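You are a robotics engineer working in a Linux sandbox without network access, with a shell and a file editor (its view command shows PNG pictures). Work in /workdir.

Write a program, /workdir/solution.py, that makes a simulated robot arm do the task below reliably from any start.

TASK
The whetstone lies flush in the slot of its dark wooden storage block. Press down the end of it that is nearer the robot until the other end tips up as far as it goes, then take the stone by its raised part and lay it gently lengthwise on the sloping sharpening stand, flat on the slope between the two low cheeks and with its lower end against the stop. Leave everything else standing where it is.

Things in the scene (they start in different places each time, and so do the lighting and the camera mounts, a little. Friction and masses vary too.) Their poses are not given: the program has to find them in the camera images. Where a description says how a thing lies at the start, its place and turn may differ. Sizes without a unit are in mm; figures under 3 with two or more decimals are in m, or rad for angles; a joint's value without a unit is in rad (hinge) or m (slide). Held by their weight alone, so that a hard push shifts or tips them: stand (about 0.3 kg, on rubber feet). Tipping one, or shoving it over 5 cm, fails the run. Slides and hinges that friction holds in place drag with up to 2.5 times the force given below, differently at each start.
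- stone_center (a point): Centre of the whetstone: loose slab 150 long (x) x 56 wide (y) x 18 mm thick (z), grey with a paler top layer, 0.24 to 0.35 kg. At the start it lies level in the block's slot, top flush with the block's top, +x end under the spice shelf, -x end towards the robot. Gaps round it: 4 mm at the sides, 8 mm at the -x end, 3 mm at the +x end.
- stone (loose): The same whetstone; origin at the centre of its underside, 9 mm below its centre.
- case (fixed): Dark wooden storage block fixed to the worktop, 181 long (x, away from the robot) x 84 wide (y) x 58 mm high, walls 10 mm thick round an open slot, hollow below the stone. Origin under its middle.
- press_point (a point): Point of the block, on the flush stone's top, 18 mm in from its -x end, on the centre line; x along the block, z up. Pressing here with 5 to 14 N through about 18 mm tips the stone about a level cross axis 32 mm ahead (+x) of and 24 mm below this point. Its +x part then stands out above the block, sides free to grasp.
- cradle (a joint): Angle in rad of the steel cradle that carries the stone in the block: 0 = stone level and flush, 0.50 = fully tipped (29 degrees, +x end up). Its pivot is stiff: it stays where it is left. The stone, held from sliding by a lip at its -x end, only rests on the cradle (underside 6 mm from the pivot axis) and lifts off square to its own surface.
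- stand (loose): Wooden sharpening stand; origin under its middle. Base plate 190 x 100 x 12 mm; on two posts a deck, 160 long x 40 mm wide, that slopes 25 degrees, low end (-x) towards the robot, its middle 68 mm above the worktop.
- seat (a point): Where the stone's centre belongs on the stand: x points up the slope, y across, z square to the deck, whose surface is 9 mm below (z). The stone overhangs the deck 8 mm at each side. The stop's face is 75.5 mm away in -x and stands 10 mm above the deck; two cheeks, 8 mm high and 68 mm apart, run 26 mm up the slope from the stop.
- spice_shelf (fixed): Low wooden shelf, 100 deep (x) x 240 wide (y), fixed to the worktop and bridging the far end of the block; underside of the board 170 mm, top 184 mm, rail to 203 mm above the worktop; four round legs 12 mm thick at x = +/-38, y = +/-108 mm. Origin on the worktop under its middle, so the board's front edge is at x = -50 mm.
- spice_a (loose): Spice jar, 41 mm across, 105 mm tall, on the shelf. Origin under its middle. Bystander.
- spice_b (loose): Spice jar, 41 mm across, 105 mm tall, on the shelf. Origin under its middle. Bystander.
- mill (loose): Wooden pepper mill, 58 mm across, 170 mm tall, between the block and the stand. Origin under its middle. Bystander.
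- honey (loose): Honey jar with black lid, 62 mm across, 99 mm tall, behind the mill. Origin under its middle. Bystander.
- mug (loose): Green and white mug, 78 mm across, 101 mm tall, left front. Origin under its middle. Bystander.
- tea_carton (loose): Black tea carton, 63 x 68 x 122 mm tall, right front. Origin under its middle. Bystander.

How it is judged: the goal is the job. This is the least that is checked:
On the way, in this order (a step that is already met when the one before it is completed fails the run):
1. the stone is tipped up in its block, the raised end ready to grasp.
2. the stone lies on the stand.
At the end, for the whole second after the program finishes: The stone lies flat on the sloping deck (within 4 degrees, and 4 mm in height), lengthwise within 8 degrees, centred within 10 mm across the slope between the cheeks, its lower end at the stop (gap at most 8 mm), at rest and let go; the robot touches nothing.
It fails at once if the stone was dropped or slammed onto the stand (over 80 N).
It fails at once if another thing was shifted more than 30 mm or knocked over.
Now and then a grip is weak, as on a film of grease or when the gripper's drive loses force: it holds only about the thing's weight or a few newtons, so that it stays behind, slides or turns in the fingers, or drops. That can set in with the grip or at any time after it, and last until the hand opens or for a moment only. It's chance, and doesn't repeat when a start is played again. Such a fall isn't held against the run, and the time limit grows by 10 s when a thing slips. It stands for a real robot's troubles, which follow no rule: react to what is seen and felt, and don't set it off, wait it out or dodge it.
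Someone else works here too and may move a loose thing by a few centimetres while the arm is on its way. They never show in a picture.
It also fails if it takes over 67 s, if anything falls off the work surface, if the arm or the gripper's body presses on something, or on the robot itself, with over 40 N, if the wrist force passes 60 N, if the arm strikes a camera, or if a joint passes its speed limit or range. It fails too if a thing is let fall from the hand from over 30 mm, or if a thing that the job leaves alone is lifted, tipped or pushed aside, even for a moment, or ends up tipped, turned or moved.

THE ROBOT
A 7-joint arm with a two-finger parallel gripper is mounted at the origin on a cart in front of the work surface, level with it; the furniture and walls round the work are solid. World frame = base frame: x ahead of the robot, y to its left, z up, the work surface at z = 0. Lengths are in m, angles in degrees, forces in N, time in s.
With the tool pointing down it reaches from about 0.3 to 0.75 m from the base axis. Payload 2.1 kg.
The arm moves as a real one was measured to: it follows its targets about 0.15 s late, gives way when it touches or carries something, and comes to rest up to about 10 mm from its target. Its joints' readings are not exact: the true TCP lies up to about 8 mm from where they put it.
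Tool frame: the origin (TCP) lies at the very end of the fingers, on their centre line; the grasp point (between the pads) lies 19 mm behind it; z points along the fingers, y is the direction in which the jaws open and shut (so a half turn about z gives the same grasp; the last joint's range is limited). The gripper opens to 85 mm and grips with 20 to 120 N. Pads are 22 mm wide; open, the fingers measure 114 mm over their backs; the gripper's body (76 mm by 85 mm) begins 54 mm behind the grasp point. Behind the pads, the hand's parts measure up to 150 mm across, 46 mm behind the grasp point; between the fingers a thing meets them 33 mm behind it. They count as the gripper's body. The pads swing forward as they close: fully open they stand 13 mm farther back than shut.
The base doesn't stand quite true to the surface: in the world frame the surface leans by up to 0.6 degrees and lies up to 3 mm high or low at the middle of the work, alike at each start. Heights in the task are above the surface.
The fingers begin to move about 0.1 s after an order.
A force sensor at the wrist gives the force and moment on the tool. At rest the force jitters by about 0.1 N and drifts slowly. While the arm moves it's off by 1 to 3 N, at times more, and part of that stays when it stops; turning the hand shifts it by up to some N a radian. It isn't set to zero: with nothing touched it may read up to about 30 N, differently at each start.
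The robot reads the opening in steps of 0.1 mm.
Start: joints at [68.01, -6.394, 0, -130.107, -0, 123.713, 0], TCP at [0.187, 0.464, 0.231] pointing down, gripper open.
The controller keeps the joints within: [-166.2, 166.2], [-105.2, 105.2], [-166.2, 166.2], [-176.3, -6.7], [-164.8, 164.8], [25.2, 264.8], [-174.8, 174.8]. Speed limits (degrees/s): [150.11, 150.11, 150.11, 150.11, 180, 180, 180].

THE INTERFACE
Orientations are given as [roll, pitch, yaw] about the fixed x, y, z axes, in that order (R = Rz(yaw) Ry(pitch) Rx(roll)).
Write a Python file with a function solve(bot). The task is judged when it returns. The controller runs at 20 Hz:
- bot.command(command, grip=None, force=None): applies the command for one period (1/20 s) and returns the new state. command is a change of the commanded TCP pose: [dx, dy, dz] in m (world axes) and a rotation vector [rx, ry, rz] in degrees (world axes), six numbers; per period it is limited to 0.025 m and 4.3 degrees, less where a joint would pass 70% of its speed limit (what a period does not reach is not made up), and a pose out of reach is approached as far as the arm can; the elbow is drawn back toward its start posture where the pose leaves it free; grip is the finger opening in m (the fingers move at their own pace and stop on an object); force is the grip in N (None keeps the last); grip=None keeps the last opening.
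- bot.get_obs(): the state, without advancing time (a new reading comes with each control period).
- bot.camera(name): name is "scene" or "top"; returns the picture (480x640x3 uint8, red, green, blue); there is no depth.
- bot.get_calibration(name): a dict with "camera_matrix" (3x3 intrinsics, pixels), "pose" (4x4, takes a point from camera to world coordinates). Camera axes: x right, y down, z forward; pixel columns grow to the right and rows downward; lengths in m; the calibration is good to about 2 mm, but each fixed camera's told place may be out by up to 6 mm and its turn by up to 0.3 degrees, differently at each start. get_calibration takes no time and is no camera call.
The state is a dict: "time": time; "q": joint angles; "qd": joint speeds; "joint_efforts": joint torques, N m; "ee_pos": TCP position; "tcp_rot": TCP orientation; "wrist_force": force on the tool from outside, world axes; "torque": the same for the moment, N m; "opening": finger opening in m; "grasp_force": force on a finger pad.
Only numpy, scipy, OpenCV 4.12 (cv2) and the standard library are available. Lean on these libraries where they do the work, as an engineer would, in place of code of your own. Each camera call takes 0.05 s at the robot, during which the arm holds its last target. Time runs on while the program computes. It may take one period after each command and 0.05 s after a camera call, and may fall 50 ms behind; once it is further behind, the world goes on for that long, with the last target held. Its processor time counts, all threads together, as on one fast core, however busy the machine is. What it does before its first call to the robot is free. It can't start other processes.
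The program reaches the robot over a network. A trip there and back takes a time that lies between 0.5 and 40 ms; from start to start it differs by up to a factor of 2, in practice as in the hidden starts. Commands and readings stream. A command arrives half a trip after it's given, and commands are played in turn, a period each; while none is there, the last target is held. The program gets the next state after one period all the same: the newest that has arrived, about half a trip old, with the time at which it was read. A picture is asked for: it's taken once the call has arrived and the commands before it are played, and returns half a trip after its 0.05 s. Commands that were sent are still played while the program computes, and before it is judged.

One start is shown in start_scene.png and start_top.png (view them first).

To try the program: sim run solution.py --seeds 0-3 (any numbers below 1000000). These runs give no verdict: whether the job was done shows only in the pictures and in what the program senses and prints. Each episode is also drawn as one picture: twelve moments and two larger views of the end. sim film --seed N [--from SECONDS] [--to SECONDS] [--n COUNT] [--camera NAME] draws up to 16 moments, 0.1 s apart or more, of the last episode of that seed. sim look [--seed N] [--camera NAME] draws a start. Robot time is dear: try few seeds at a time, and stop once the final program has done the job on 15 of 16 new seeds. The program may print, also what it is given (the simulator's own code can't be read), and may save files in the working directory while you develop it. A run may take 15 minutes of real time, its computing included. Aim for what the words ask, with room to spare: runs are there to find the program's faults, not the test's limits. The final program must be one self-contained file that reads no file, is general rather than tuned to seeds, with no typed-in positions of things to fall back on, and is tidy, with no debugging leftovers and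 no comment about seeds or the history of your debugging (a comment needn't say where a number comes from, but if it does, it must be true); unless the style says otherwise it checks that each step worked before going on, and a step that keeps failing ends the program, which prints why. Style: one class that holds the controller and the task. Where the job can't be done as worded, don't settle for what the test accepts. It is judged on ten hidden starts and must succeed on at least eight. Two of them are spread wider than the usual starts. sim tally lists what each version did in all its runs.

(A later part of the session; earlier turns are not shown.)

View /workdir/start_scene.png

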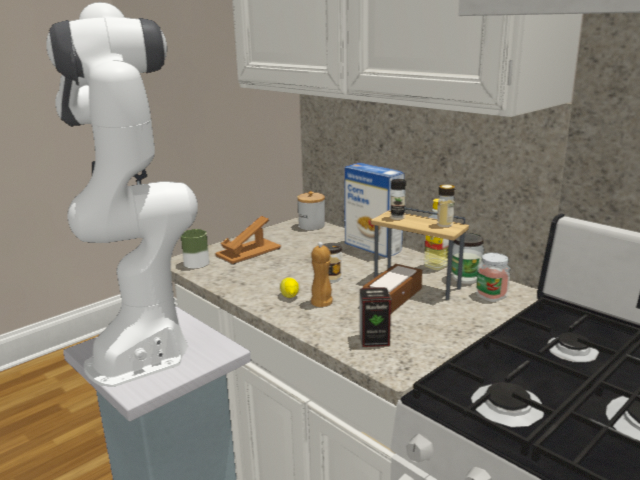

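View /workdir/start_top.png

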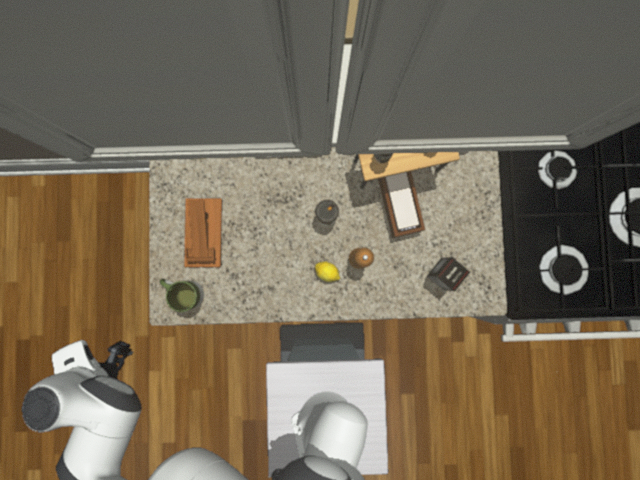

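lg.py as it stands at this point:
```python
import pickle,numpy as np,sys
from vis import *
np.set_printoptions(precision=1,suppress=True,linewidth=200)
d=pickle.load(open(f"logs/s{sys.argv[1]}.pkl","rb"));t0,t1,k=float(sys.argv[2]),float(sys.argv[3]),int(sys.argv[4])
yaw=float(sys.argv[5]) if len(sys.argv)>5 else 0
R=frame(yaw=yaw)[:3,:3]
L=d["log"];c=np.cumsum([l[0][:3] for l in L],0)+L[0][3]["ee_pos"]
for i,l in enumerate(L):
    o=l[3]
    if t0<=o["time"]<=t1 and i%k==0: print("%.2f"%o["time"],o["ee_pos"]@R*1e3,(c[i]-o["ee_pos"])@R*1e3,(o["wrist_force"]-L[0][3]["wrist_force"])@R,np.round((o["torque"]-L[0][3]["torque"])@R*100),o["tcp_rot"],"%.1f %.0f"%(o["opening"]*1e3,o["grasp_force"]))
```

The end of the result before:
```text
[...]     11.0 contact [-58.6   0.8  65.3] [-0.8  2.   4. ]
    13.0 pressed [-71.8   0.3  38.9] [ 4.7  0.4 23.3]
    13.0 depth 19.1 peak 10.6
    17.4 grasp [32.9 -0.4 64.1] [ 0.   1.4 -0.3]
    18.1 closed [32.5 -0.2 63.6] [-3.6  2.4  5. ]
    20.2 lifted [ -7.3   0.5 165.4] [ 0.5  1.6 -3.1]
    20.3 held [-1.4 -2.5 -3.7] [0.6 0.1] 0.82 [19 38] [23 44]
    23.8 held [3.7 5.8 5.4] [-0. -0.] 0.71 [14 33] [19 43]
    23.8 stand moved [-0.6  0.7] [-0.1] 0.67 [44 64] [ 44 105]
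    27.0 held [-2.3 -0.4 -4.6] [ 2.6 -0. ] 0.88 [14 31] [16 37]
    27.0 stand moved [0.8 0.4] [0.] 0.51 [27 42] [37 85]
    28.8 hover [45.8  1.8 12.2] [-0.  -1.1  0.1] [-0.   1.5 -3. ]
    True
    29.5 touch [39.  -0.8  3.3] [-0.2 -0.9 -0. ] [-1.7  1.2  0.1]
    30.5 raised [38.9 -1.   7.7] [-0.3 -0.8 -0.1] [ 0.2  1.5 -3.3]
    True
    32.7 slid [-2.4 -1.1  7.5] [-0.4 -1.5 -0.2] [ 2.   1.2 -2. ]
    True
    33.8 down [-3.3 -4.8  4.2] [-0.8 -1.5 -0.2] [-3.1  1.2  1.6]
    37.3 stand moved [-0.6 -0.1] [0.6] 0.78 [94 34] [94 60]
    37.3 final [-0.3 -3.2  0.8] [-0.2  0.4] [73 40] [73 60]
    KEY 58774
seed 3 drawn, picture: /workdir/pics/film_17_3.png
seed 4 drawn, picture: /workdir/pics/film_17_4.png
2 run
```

```bash
cd /workdir; python3 lg.py 3 15.4 19 1 0.152;  python3 lg.py 4 17.3 19 2 -0.2; python3 lg.py 4 27.5 35 2 -0.17; sim film --seed 3 --from 15.5 --to 18.4 --n 12
```

View /workdir/pics/film_17_3.png

```text
15.43 [511.3 127.6  69.4] [-0.1  0.3  0.2] [-0.1 -0.6  0.1] [ 3. 62.  1.] [-179.2  -28.6    8.5] 82.1 0
15.48 [511.2 127.5  69.2] [-0.3 -0.   0.5] [ 0.  -0.6  0.1] [ 3. 62.  2.] [-179.2  -28.5    8.5] 82.1 0
15.66 [510.3 127.4  68.7] [0.6 0.1 1. ] [ 0.1 -0.7  0.2] [ 2. 63.  2.] [-179.2  -28.5    8.5] 82.1 0
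15.71 [510.2 127.3  68.6] [0.7 0.2 1.1] [ 0.1 -0.7  0.1] [ 2. 63.  1.] [-179.2  -28.4    8.5] 82.1 0
15.76 [510.2 127.3  68.6] [0.7 0.2 1.1] [ 0.2 -0.6 -0.1] [ 3. 62.  3.] [-179.2  -28.4    8.5] 78.6 0
15.81 [510.2 127.3  68.6] [0.8 0.2 1.1] [ 0.1 -0.6  0.1] [ 2. 63.  1.] [-179.2  -28.4    8.5] 71.8 0
15.86 [510.2 127.3  68.6] [0.7 0.1 1.1] [-0.  -0.5  0. ] [ 2. 61.  2.] [-179.2  -28.4    8.5] 64.9 0
15.91 [510.2 127.1  68.6] [0.7 0.4 1.1] [ 0.1 -1.7  2.1] [-34.  38. -13.] [-179.2  -28.4    8.4] 57.6 1
15.96 [510.4 126.8  68.8] [0.6 0.7 0.9] [-0.5 -0.5  2. ] [16. 78. -4.] [-179.2  -28.5    8.4] 54.3 104
16.01 [510.3 126.8  68.8] [0.6 0.7 0.9] [ 0.3 -1.1  2.1] [-16.  65.  -7.] [-179.2  -28.5    8.4] 54.3 104
16.06 [510.3 126.8  68.8] [0.6 0.7 0.9] [-0.1 -1.   1.8] [-9. 76. -4.] [-179.2  -28.4    8.4] 54.3 104
16.11 [510.3 126.8  68.8] [0.6 0.7 0.9] [-0.8 -1.6  0.1] [-21.  69. -10.] [-179.2  -28.4    8.4] 54.3 105
16.16 [510.3 126.9  68.8] [0.5 0.4 1.2] [ 0.1 -1.4  0.9] [-26.  42.  -6.] [-179.2  -28.4    8.4] 54.3 105
16.21 [510.2 126.8  68.7] [0.4 0.2 1.6] [ 1.  -1.3 -1.3] [-16.  58.  -4.] [-179.2  -28.4    8.4] 55.6 24
16.26 [510.2 126.6  68.7] [0.4 0.1 2.3] [ 0.3 -0.8 -0.1] [-1. 59.  1.] [-179.2  -28.4    8.4] 55.9 8
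16.31 [510.2 126.7  68.7] [ 0.4 -0.2  3.4] [ 0.3 -1.3 -0.1] [-19.  58.  -7.] [-179.2  -28.4    8.4] 55.9 7
16.36 [510.2 126.6  68.7] [ 0.4 -0.4  5. ] [ 0.1 -1.2 -0.1] [-13.  59.  -4.] [-179.2  -28.4    8.4] 55.9 7
16.41 [510.2 126.6  68.7] [ 0.5 -0.6  7. ] [ 0.1 -1.3 -0.1] [-16.  59.  -5.] [-179.2  -28.4    8.4] 55.9 7
16.46 [510.2 126.7  68.7] [ 0.6 -0.9  9.3] [-0.2 -1.1 -0.3] [-12.  66.  -6.] [-179.2  -28.4    8.4] 55.9 7
16.51 [510.4 126.7  68.9] [ 0.6 -1.2 11.7] [-0.8 -1.3 -0.7] [-13.  79.  -7.] [-179.2  -28.4    8.5] 55.9 7
16.56 [510.8 126.8  69.5] [ 0.2 -1.5 13.7] [-0.5 -1.3 -0.9] [-14.  77.  -5.] [-179.2  -28.4    8.5] 55.9 7
16.61 [511.6 126.9  70.8] [-0.5 -1.9 15.1] [-0.5 -1.3 -0.7] [-17.  75.  -5.] [-179.3  -28.4    8.5] 55.9 6
16.66 [512.5 127.1  72.8] [-1.5 -2.3 15.9] [-0.3 -1.4 -0.7] [-17.  72.  -5.] [-179.3  -28.4    8.6] 55.9 6
16.71 [513.5 127.2  75.3] [-2.6 -2.6 16.4] [-0.1 -1.9 -0.3] [-15.  69.  -4.] [-179.4  -28.5    8.6] 55.9 6
16.76 [514.2 127.1  78.3] [-3.9 -2.9 16.8] [ 0.3 -1.1 -0.7] [-1. 68.  0.] [-179.5  -28.6    8.6] 55.9 5
16.81 [514.8 127.   81.5] [-5.1 -3.1 17.1] [-0.1 -0.1 -1.2] [11. 66.  6.] [-179.5  -28.7    8.6] 55.9 5
16.86 [515.  126.9  84.8] [-6.2 -3.2 17.5] [ 0.2  0.1 -0.9] [13. 66.  6.] [-179.6  -28.7    8.6] 55.9 5
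16.91 [515.  126.7  88.3] [-7.1 -3.3 17.9] [-0.   0.5 -0.8] [15. 65.  4.] [-179.6  -28.8    8.6] 55.7 6
16.96 [514.8 126.5  91.8] [-7.8 -3.3 18.2] [ 0.3  0.2 -0.3] [16. 67.  5.] [-179.7  -28.8    8.5] 55.7 7
17.01 [514.4 126.2  95.5] [-8.4 -3.1 18.4] [ 0.2 -0.1 -0.4] [12. 65.  6.] [-179.7  -28.8    8.5] 55.3 6
17.06 [513.9 126.   99.4] [-9.1 -3.  18.1] [0.1 0.1 0.2] [ 4. 63.  3.] [-179.8  -28.8    8.5] 47.9 0
17.11 [513.4 125.6 103.5] [-10.2  -2.7  17.4] [ 0.4 -0.3  0.4] [ 8. 63.  4.] [-179.8  -28.8    8.5] 40.2 0
17.16 [512.6 125.  107.6] [-11.6  -2.3  16.2] [ 0.5 -0.1 -0.9] [ 3. 61.  2.] [-179.9  -28.8    8.5] 32.3 0
17.37 [645.4 -85.5  67.8] [ 2.4 -1.2 -0.4] [-0.4  1.5 -0.3] [11. 61.  3.] [180.  -28.8 -12.3] 82.1 0
17.60 [644.8 -84.8  67. ] [ 2.6 -1.9  0.3] [-0.1  1.5 -0.5] [12. 62.  4.] [-179.9  -28.7  -12.5] 82.1 0
17.70 [644.7 -84.9  66.9] [ 2.8 -1.7  0.4] [-0.   1.6 -0.6] [11. 60.  3.] [-179.9  -28.7  -12.5] 78.6 0
17.80 [644.7 -84.9  67. ] [ 2.7 -1.7  0.4] [-0.2  1.5 -0.4] [11. 61.  3.] [-180.   -28.7  -12.5] 64.9 0
17.90 [644.9 -84.9  67.1] [ 2.6 -1.7  0.2] [-3.   1.3  3.9] [ 4. 97.  1.] [-180.   -28.7  -12.5] 54.1 105
18.00 [644.9 -85.   67.1] [ 2.6 -1.6  0.2] [-3.8  1.7  4.7] [ 23. 114.   9.] [-180.   -28.7  -12.6] 54.1 105
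18.10 [644.9 -84.9  67.1] [ 2.3 -1.6  0.3] [-4.5  1.6  5.4] [ 25. 120.   9.] [-180.   -28.7  -12.5] 54.1 105
18.20 [644.9 -84.9  67.1] [ 1.8 -1.6  1.2] [-4.3  1.6  5.4] [ 25. 119.   8.] [180.  -28.7 -12.5] 54.1 106
18.30 [644.9 -84.9  67.1] [ 1.5 -1.6  3.6] [-4.6  1.3  5.3] [ 24. 124.   6.] [180.  -28.7 -12.5] 54.1 106
18.40 [645.  -84.9  67.2] [ 1.3 -1.5  7.7] [-3.9  1.2  3.4] [ 20. 134.   3.] [179.9 -28.7 -12.5] 54.1 106
18.50 [645.1 -84.9  67.4] [ 1.1 -1.5 12.5] [-2.9  1.3  0.1] [ 13. 147.   6.] [179.9 -28.7 -12.4] 54.1 105
18.60 [645.7 -84.5  68.7] [ 0.4 -1.9 16.8] [-1.8  1.6 -2.1] [ 15. 121.   5.] [179.8 -28.8 -12.3] 54.1 105
18.70 [647.2 -84.6  72.4] [-1.7 -1.9 19.7] [-0.8  1.5 -3.3] [13. 89.  4.] [179.8 -29.1 -12.3] 54.1 105
18.80 [649.8 -85.   78.8] [-5.7 -1.4 20.8] [-0.6  1.  -3.9] [15. 90.  3.] [179.6 -29.7 -12.3] 54.1 105
18.90 [652.  -85.5  86.7] [-10.2  -0.8  20.9] [-0.3  0.8 -2.9] [13. 85.  2.] [179.5 -30.2 -12.3] 54.1 105
19.00 [652.2 -85.7  94.6] [-13.4  -0.4  20.5] [-0.   1.7 -2.9] [14. 85.  3.] [179.5 -30.2 -12.3] 54.1 105
27.57 [616.1 282.2 116. ] [ 5.4  1.2 -1. ] [-0.5  1.7 -2.7] [11. 72.  4.] [-180.   -25.4  -10. ] 54.1 105
27.68 [615.  281.3 114.4] [ 8.2  2.5 -1.6] [-0.7  1.1 -3. ] [ 9. 76.  4.] [-180.   -24.8  -10. ] 54.1 105
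27.77 [614.9 281.  113. ] [ 9.6  3.2 -1.3] [-0.5  1.1 -3. ] [ 8. 73.  3.] [-180.  -24.  -10.] 54.1 105
27.88 [616.  281.5 112.3] [ 9.7  3.2 -1.1] [-0.5  1.4 -2.4] [10. 69.  4.] [180.  -23.4 -10. ] 54.1 105
27.98 [617.7 282.3 111.5] [ 9.3  2.8 -0.9] [-0.2  1.5 -3. ] [11. 65.  4.] [179.9 -23.  -10. ] 54.1 105
28.07 [619.3 282.9 110.5] [ 8.5  2.5 -0.3] [-0.5  1.7 -3. ] [12. 66.  4.] [179.9 -22.8  -9.9] 54.1 105
28.18 [620.8 283.2 109.4] [7.3 2.4 0.8] [-0.7  1.6 -3. ] [11. 66.  3.] [179.9 -22.7  -9.9] 54.1 105
28.27 [622.2 283.2 108.4] [5.9 2.4 2. ] [-0.1  1.3 -2.9] [10. 64.  4.] [180.  -22.6  -9.9] 54.1 105
28.38 [623.2 283.  107.9] [4.5 2.7 3. ] [-0.1  1.2 -3. ] [ 9. 65.  4.] [-180.   -22.6   -9.9] 54.1 105
28.48 [623.4 283.1 108. ] [3.7 2.8 3.5] [-0.2  1.3 -2.9] [ 8. 64.  4.] [-179.9  -22.6   -9.9] 54.1 105
28.57 [623.  283.7 108.5] [3.4 2.2 3.4] [-0.5  1.3 -2.9] [ 9. 66.  3.] [-179.9  -22.7   -9.9] 54.1 105
28.68 [622.5 284.6 109.3] [3.3 1.2 3. ] [-0.3  1.2 -2.8] [11. 66.  4.] [-179.8  -22.8   -9.9] 54.1 105
28.77 [622.1 285.2 109.9] [3.4 0.2 2.5] [-0.3  1.5 -3.1] [11. 66.  4.] [-179.8  -22.8   -9.9] 54.1 105
28.88 [621.9 285.2 110.3] [ 3.3 -0.3  1.2] [-0.3  1.5 -2.9] [10. 65.  3.] [-179.9  -22.8   -9.9] 54.1 105
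28.98 [621.7 284.8 110.2] [ 3.2 -0.4 -0.7] [-0.5  1.4 -2.9] [ 8. 65.  4.] [-179.9  -22.9   -9.9] 54.1 105
29.07 [621.5 284.4 109. ] [ 3.3 -0.3 -1.5] [-0.2  1.6 -2.6] [11. 65.  4.] [-179.9  -22.9   -9.9] 54.1 105
29.18 [621.1 283.9 106.8] [ 3.5 -0.1 -1.4] [-0.1  1.7 -2.7] [10. 66.  5.] [-180.   -22.8   -9.9] 54.1 105
29.27 [620.6 283.3 104.3] [ 4.   0.4 -0.8] [-0.5  0.9 -3. ] [11. 66.  3.] [179.9 -22.8  -9.9] 54.1 105
29.38 [620.1 282.9 101.8] [ 4.7  0.9 -0.4] [-0.2  1.3 -2.8] [10. 66.  3.] [179.9 -22.7  -9.9] 54.1 105
29.48 [619.6 282.6  99.7] [ 5.5  1.3 -0.2] [-0.2  1.6 -2.7] [10. 66.  4.] [179.9 -22.7  -9.9] 54.1 105
29.57 [619.5 282.8  99.2] [5.7 1.2 3.3] [-0.6  0.9 -1.3] [ 5. 58.  2.] [180.  -22.7  -9.9] 54.1 106
29.68 [619.8 282.9  99.5] [5.2 1.1 3.5] [-0.2  1.4 -3.1] [10. 69.  4.] [-179.9  -22.8   -9.9] 54.1 106
29.77 [620.2 282.7 100.2] [4.  1.3 3.9] [-0.2  1.1 -2.9] [ 9. 66.  3.] [-179.9  -23.    -9.9] 54.1 106
29.88 [620.4 282.6 101. ] [3.  1.3 4.3] [-0.1  1.2 -2.9] [10. 66.  4.] [-180.   -23.1   -9.9] 54.1 106
29.98 [620.  282.8 101.9] [2.7 1.2 3.9] [ 0.   1.3 -2.9] [ 9. 67.  4.] [180.  -23.   -9.9] 54.1 106
30.07 [619.3 283.1 102.9] [2.8 0.8 2.9] [-0.2  1.5 -3. ] [10. 67.  5.] [179.9 -23.   -9.9] 54.1 106
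30.18 [618.6 283.2 103.5] [3.1 0.5 2.2] [-0.2  1.5 -2.9] [11. 66.  4.] [179.9 -22.9  -9.9] 54.1 106
30.27 [618.1 283.1 103.6] [3.5 0.4 1.8] [-0.3  1.7 -2.9] [10. 66.  4.] [179.9 -22.8  -9.9] 54.1 106
30.38 [617.8 282.8 103.4] [3.7 0.6 1.8] [-0.2  1.8 -3.2] [11. 65.  4.] [179.9 -22.7  -9.9] 54.1 106
30.48 [617.6 282.4 102.9] [4.  1.  2.1] [-0.1  1.6 -3.3] [11. 65.  3.] [179.9 -22.6  -9.9] 54.1 106
30.57 [617.5 282.1 102.6] [2.3 1.4 1.5] [-0.1  1.5 -2.9] [10. 65.  4.] [179.9 -22.6  -9.9] 54.1 106
30.68 [617.1 282.4 102.1] [0.9 1.3 1.1] [-0.1  1.5 -2.9] [ 9. 64.  4.] [179.9 -22.6  -9.9] 54.1 106
30.77 [616.4 283.4 101.5] [-0.2  0.3  1. ] [-0.3  1.3 -2.6] [11. 65.  4.] [179.9 -22.6  -9.9] 54.1 106
30.88 [615.2 284.5 100.6] [-0.9 -1.1  1.2] [-0.1  1.5 -2.8] [10. 63.  4.] [180.  -22.6  -9.9] 54.1 106
30.98 [613.4 284.7  99.4] [-1.1 -1.8  1.8] [-0.3  1.5 -3.3] [11. 65.  5.] [179.9 -22.6  -9.9] 54.1 106
31.07 [611.3 284.3  98.3] [-1.  -2.   2.3] [-0.   1.6 -3.2] [10. 65.  3.] [179.9 -22.5  -9.8] 54.1 106
31.18 [609.3 283.7  97.5] [-0.9 -1.8  2.5] [-0.2  1.4 -2.6] [ 9. 64.  4.] [179.9 -22.4  -9.9] 54.1 105
31.27 [607.3 283.1  96.8] [-0.8 -1.4  2.6] [-0.1  1.2 -2.8] [10. 64.  4.] [179.9 -22.3  -9.9] 54.1 105
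31.38 [605.  282.8  96. ] [-0.4 -1.2  2.8] [-0.4  1.4 -3. ] [10. 64.  3.] [179.9 -22.2  -9.9] 54.1 105
31.48 [602.7 282.8  95.1] [ 0.1 -1.2  3. ] [-0.1  1.6 -2.9] [ 9. 64.  4.] [179.9 -22.1  -9.9] 54.1 105
31.57 [600.2 283.   94. ] [ 0.6 -1.5  3.3] [-0.2  1.2 -3.1] [10. 64.  3.] [179.9 -22.   -9.9] 54.1 105
31.68 [597.7 283.1  92.9] [ 1.3 -1.7  3.7] [-0.6  1.7 -2.4] [11. 63.  4.] [180.  -21.9  -9.9] 54.1 105
31.77 [595.2 283.3  91.7] [ 2.  -2.   4.1] [-0.3  1.4 -3. ] [ 9. 62.  4.] [180.  -21.8  -9.9] 54.1 105
31.88 [592.7 283.4  90.6] [ 2.6 -2.2  4.5] [-0.   1.4 -3.1] [10. 63.  4.] [-180.   -21.7   -9.9] 54.1 105
31.98 [590.8 283.3  89.7] [ 2.6 -2.4  4.7] [-0.   1.2 -3. ] [ 9. 62.  4.] [-180.   -21.8   -9.9] 54.1 105
32.08 [589.  283.3  88.7] [ 2.6 -2.5  4.9] [-0.2  1.2 -3. ] [ 9. 62.  4.] [-180.   -22.1   -9.9] 54.1 105
32.17 [587.1 283.1  87.7] [ 2.6 -2.5  5.1] [-0.1  1.5 -3.2] [ 9. 64.  3.] [180.  -22.3  -9.9] 54.1 105
32.27 [585.2 283.   86.9] [ 2.6 -2.4  5.3] [-0.2  1.3 -3.1] [11. 65.  4.] [179.9 -22.5  -9.9] 54.1 105
32.38 [583.5 282.8  86. ] [ 2.5 -2.2  5.4] [-0.   1.4 -2.9] [11. 66.  3.] [179.9 -22.7  -9.9] 54.1 105
32.48 [581.8 282.5  85.3] [ 2.2 -2.   5.4] [-0.2  1.5 -3.2] [10. 67.  4.] [179.8 -22.8  -9.9] 54.1 105
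32.58 [580.9 282.4  85.2] [ 1.3 -1.8  4.8] [ 0.7  1.4 -2.3] [13. 37.  2.] [179.8 -23.   -9.9] 54.1 105
32.67 [580.6 282.3  85.7] [-0.2 -1.7  3.5] [ 1.7  1.6 -2.1] [14. 16.  0.] [179.8 -23.2 -10. ] 54.1 105
32.91 [579.  282.2  85.7] [ 0.9 -1.5  2.4] [ 1.7  1.3 -1.1] [11.  5.  2.] [179.8 -23.4 -10. ] 54.1 105
33.01 [578.8 282.3  85.8] [ 2.  -1.5  1.1] [ 1.9  1.5 -1.3] [16.  7.  3.] [179.8 -23.4  -9.9] 54.1 105
33.11 [578.8 282.3  85.7] [ 3.  -1.5 -0.1] [ 1.9  1.3 -1.4] [12.  7.  1.] [179.8 -23.4  -9.9] 54.1 105
33.21 [578.8 282.3  85.8] [ 4.  -1.5 -1.3] [ 1.8  1.4 -1.6] [10.  7. -0.] [179.9 -23.4  -9.9] 54.1 105
33.31 [578.9 282.3  85.7] [ 4.9 -1.6 -2.4] [ 2.1  1.6 -1.2] [18.  2.  1.] [179.9 -23.4  -9.9] 54.1 105
33.41 [578.9 282.   85.5] [ 5.8 -1.2 -3.4] [ 1.9  2.1 -1.5] [28.  5.  3.] [179.9 -23.4 -10. ] 54.1 105
33.51 [579.2 281.   85. ] [ 6.5 -0.1 -4.1] [ 1.5  2.3 -1.7] [28. 10.  4.] [179.9 -23.4 -10. ] 54.1 105
33.61 [579.7 279.7  84.2] [ 7.   1.6 -4.5] [ 0.5  1.8 -2.2] [21. 33.  3.] [179.7 -23.4 -10. ] 54.1 105
33.71 [580.2 278.6  83.2] [ 7.4  3.6 -4.7] [ 0.8  1.5 -1.9] [16. 42.  1.] [179.5 -23.5  -9.9] 54.1 105
33.81 [580.8 278.6  82.5] [ 7.8  4.6 -5.3] [-3.3  0.3  1.9] [-15.  72. -10.] [179.4 -23.4  -9.8] 54.1 106
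34.04 [581.5 279.7  82.6] [ 7.   3.5 -5.4] [-3.4  0.2  1.8] [-12.  76. -10.] [179.7 -23.1  -9.8] 54.1 106
34.14 [581.7 280.2  82. ] [ 6.8  3.  -4.8] [-0.4  1.3 -0.6] [11. 50.  4.] [179.7 -23.   -9.8] 64.8 0
34.24 [582.5 280.8  81.6] [ 6.   2.4 -4.4] [-0.3  1.4 -0.3] [11. 50.  4.] [179.7 -23.   -9.8] 78.5 0
34.34 [582.9 281.   81.1] [ 5.6  2.2 -3.8] [-0.3  1.4 -0.5] [11. 49.  4.] [179.7 -23.   -9.8] 79.9 0
34.44 [583.  281.1  80.5] [ 5.5  2.1 -3.3] [-0.2  1.3 -0.6] [11. 49.  3.] [179.7 -23.   -9.7] 79.9 0
34.54 [583.1 281.2  80.3] [ 5.4  2.  -2.9] [-0.3  1.3 -0.4] [10. 49.  3.] [179.7 -23.1  -9.7] 79.9 0
34.64 [583.1 281.4  80.1] [ 5.1  1.7 -2. ] [-0.3  1.3 -0.5] [10. 50.  3.] [179.7 -23.   -9.8] 79.9 0
34.74 [582.9 281.8  80. ] [4.4 1.3 0.1] [-0.4  1.4 -0.5] [ 9. 50.  4.] [179.8 -23.   -9.8] 79.9 0
34.84 [583.  282.   80.2] [2.8 0.9 3.7] [-0.7  1.5 -0.7] [10. 52.  4.] [179.9 -22.9  -9.8] 79.9 0
34.94 [583.9 281.5  81.4] [-0.5  1.1  8.1] [-0.4  1.5 -0.7] [10. 51.  4.] [179.9 -22.9  -9.9] 79.9 0
picture: /workdir/pics/part_1_3.png
```

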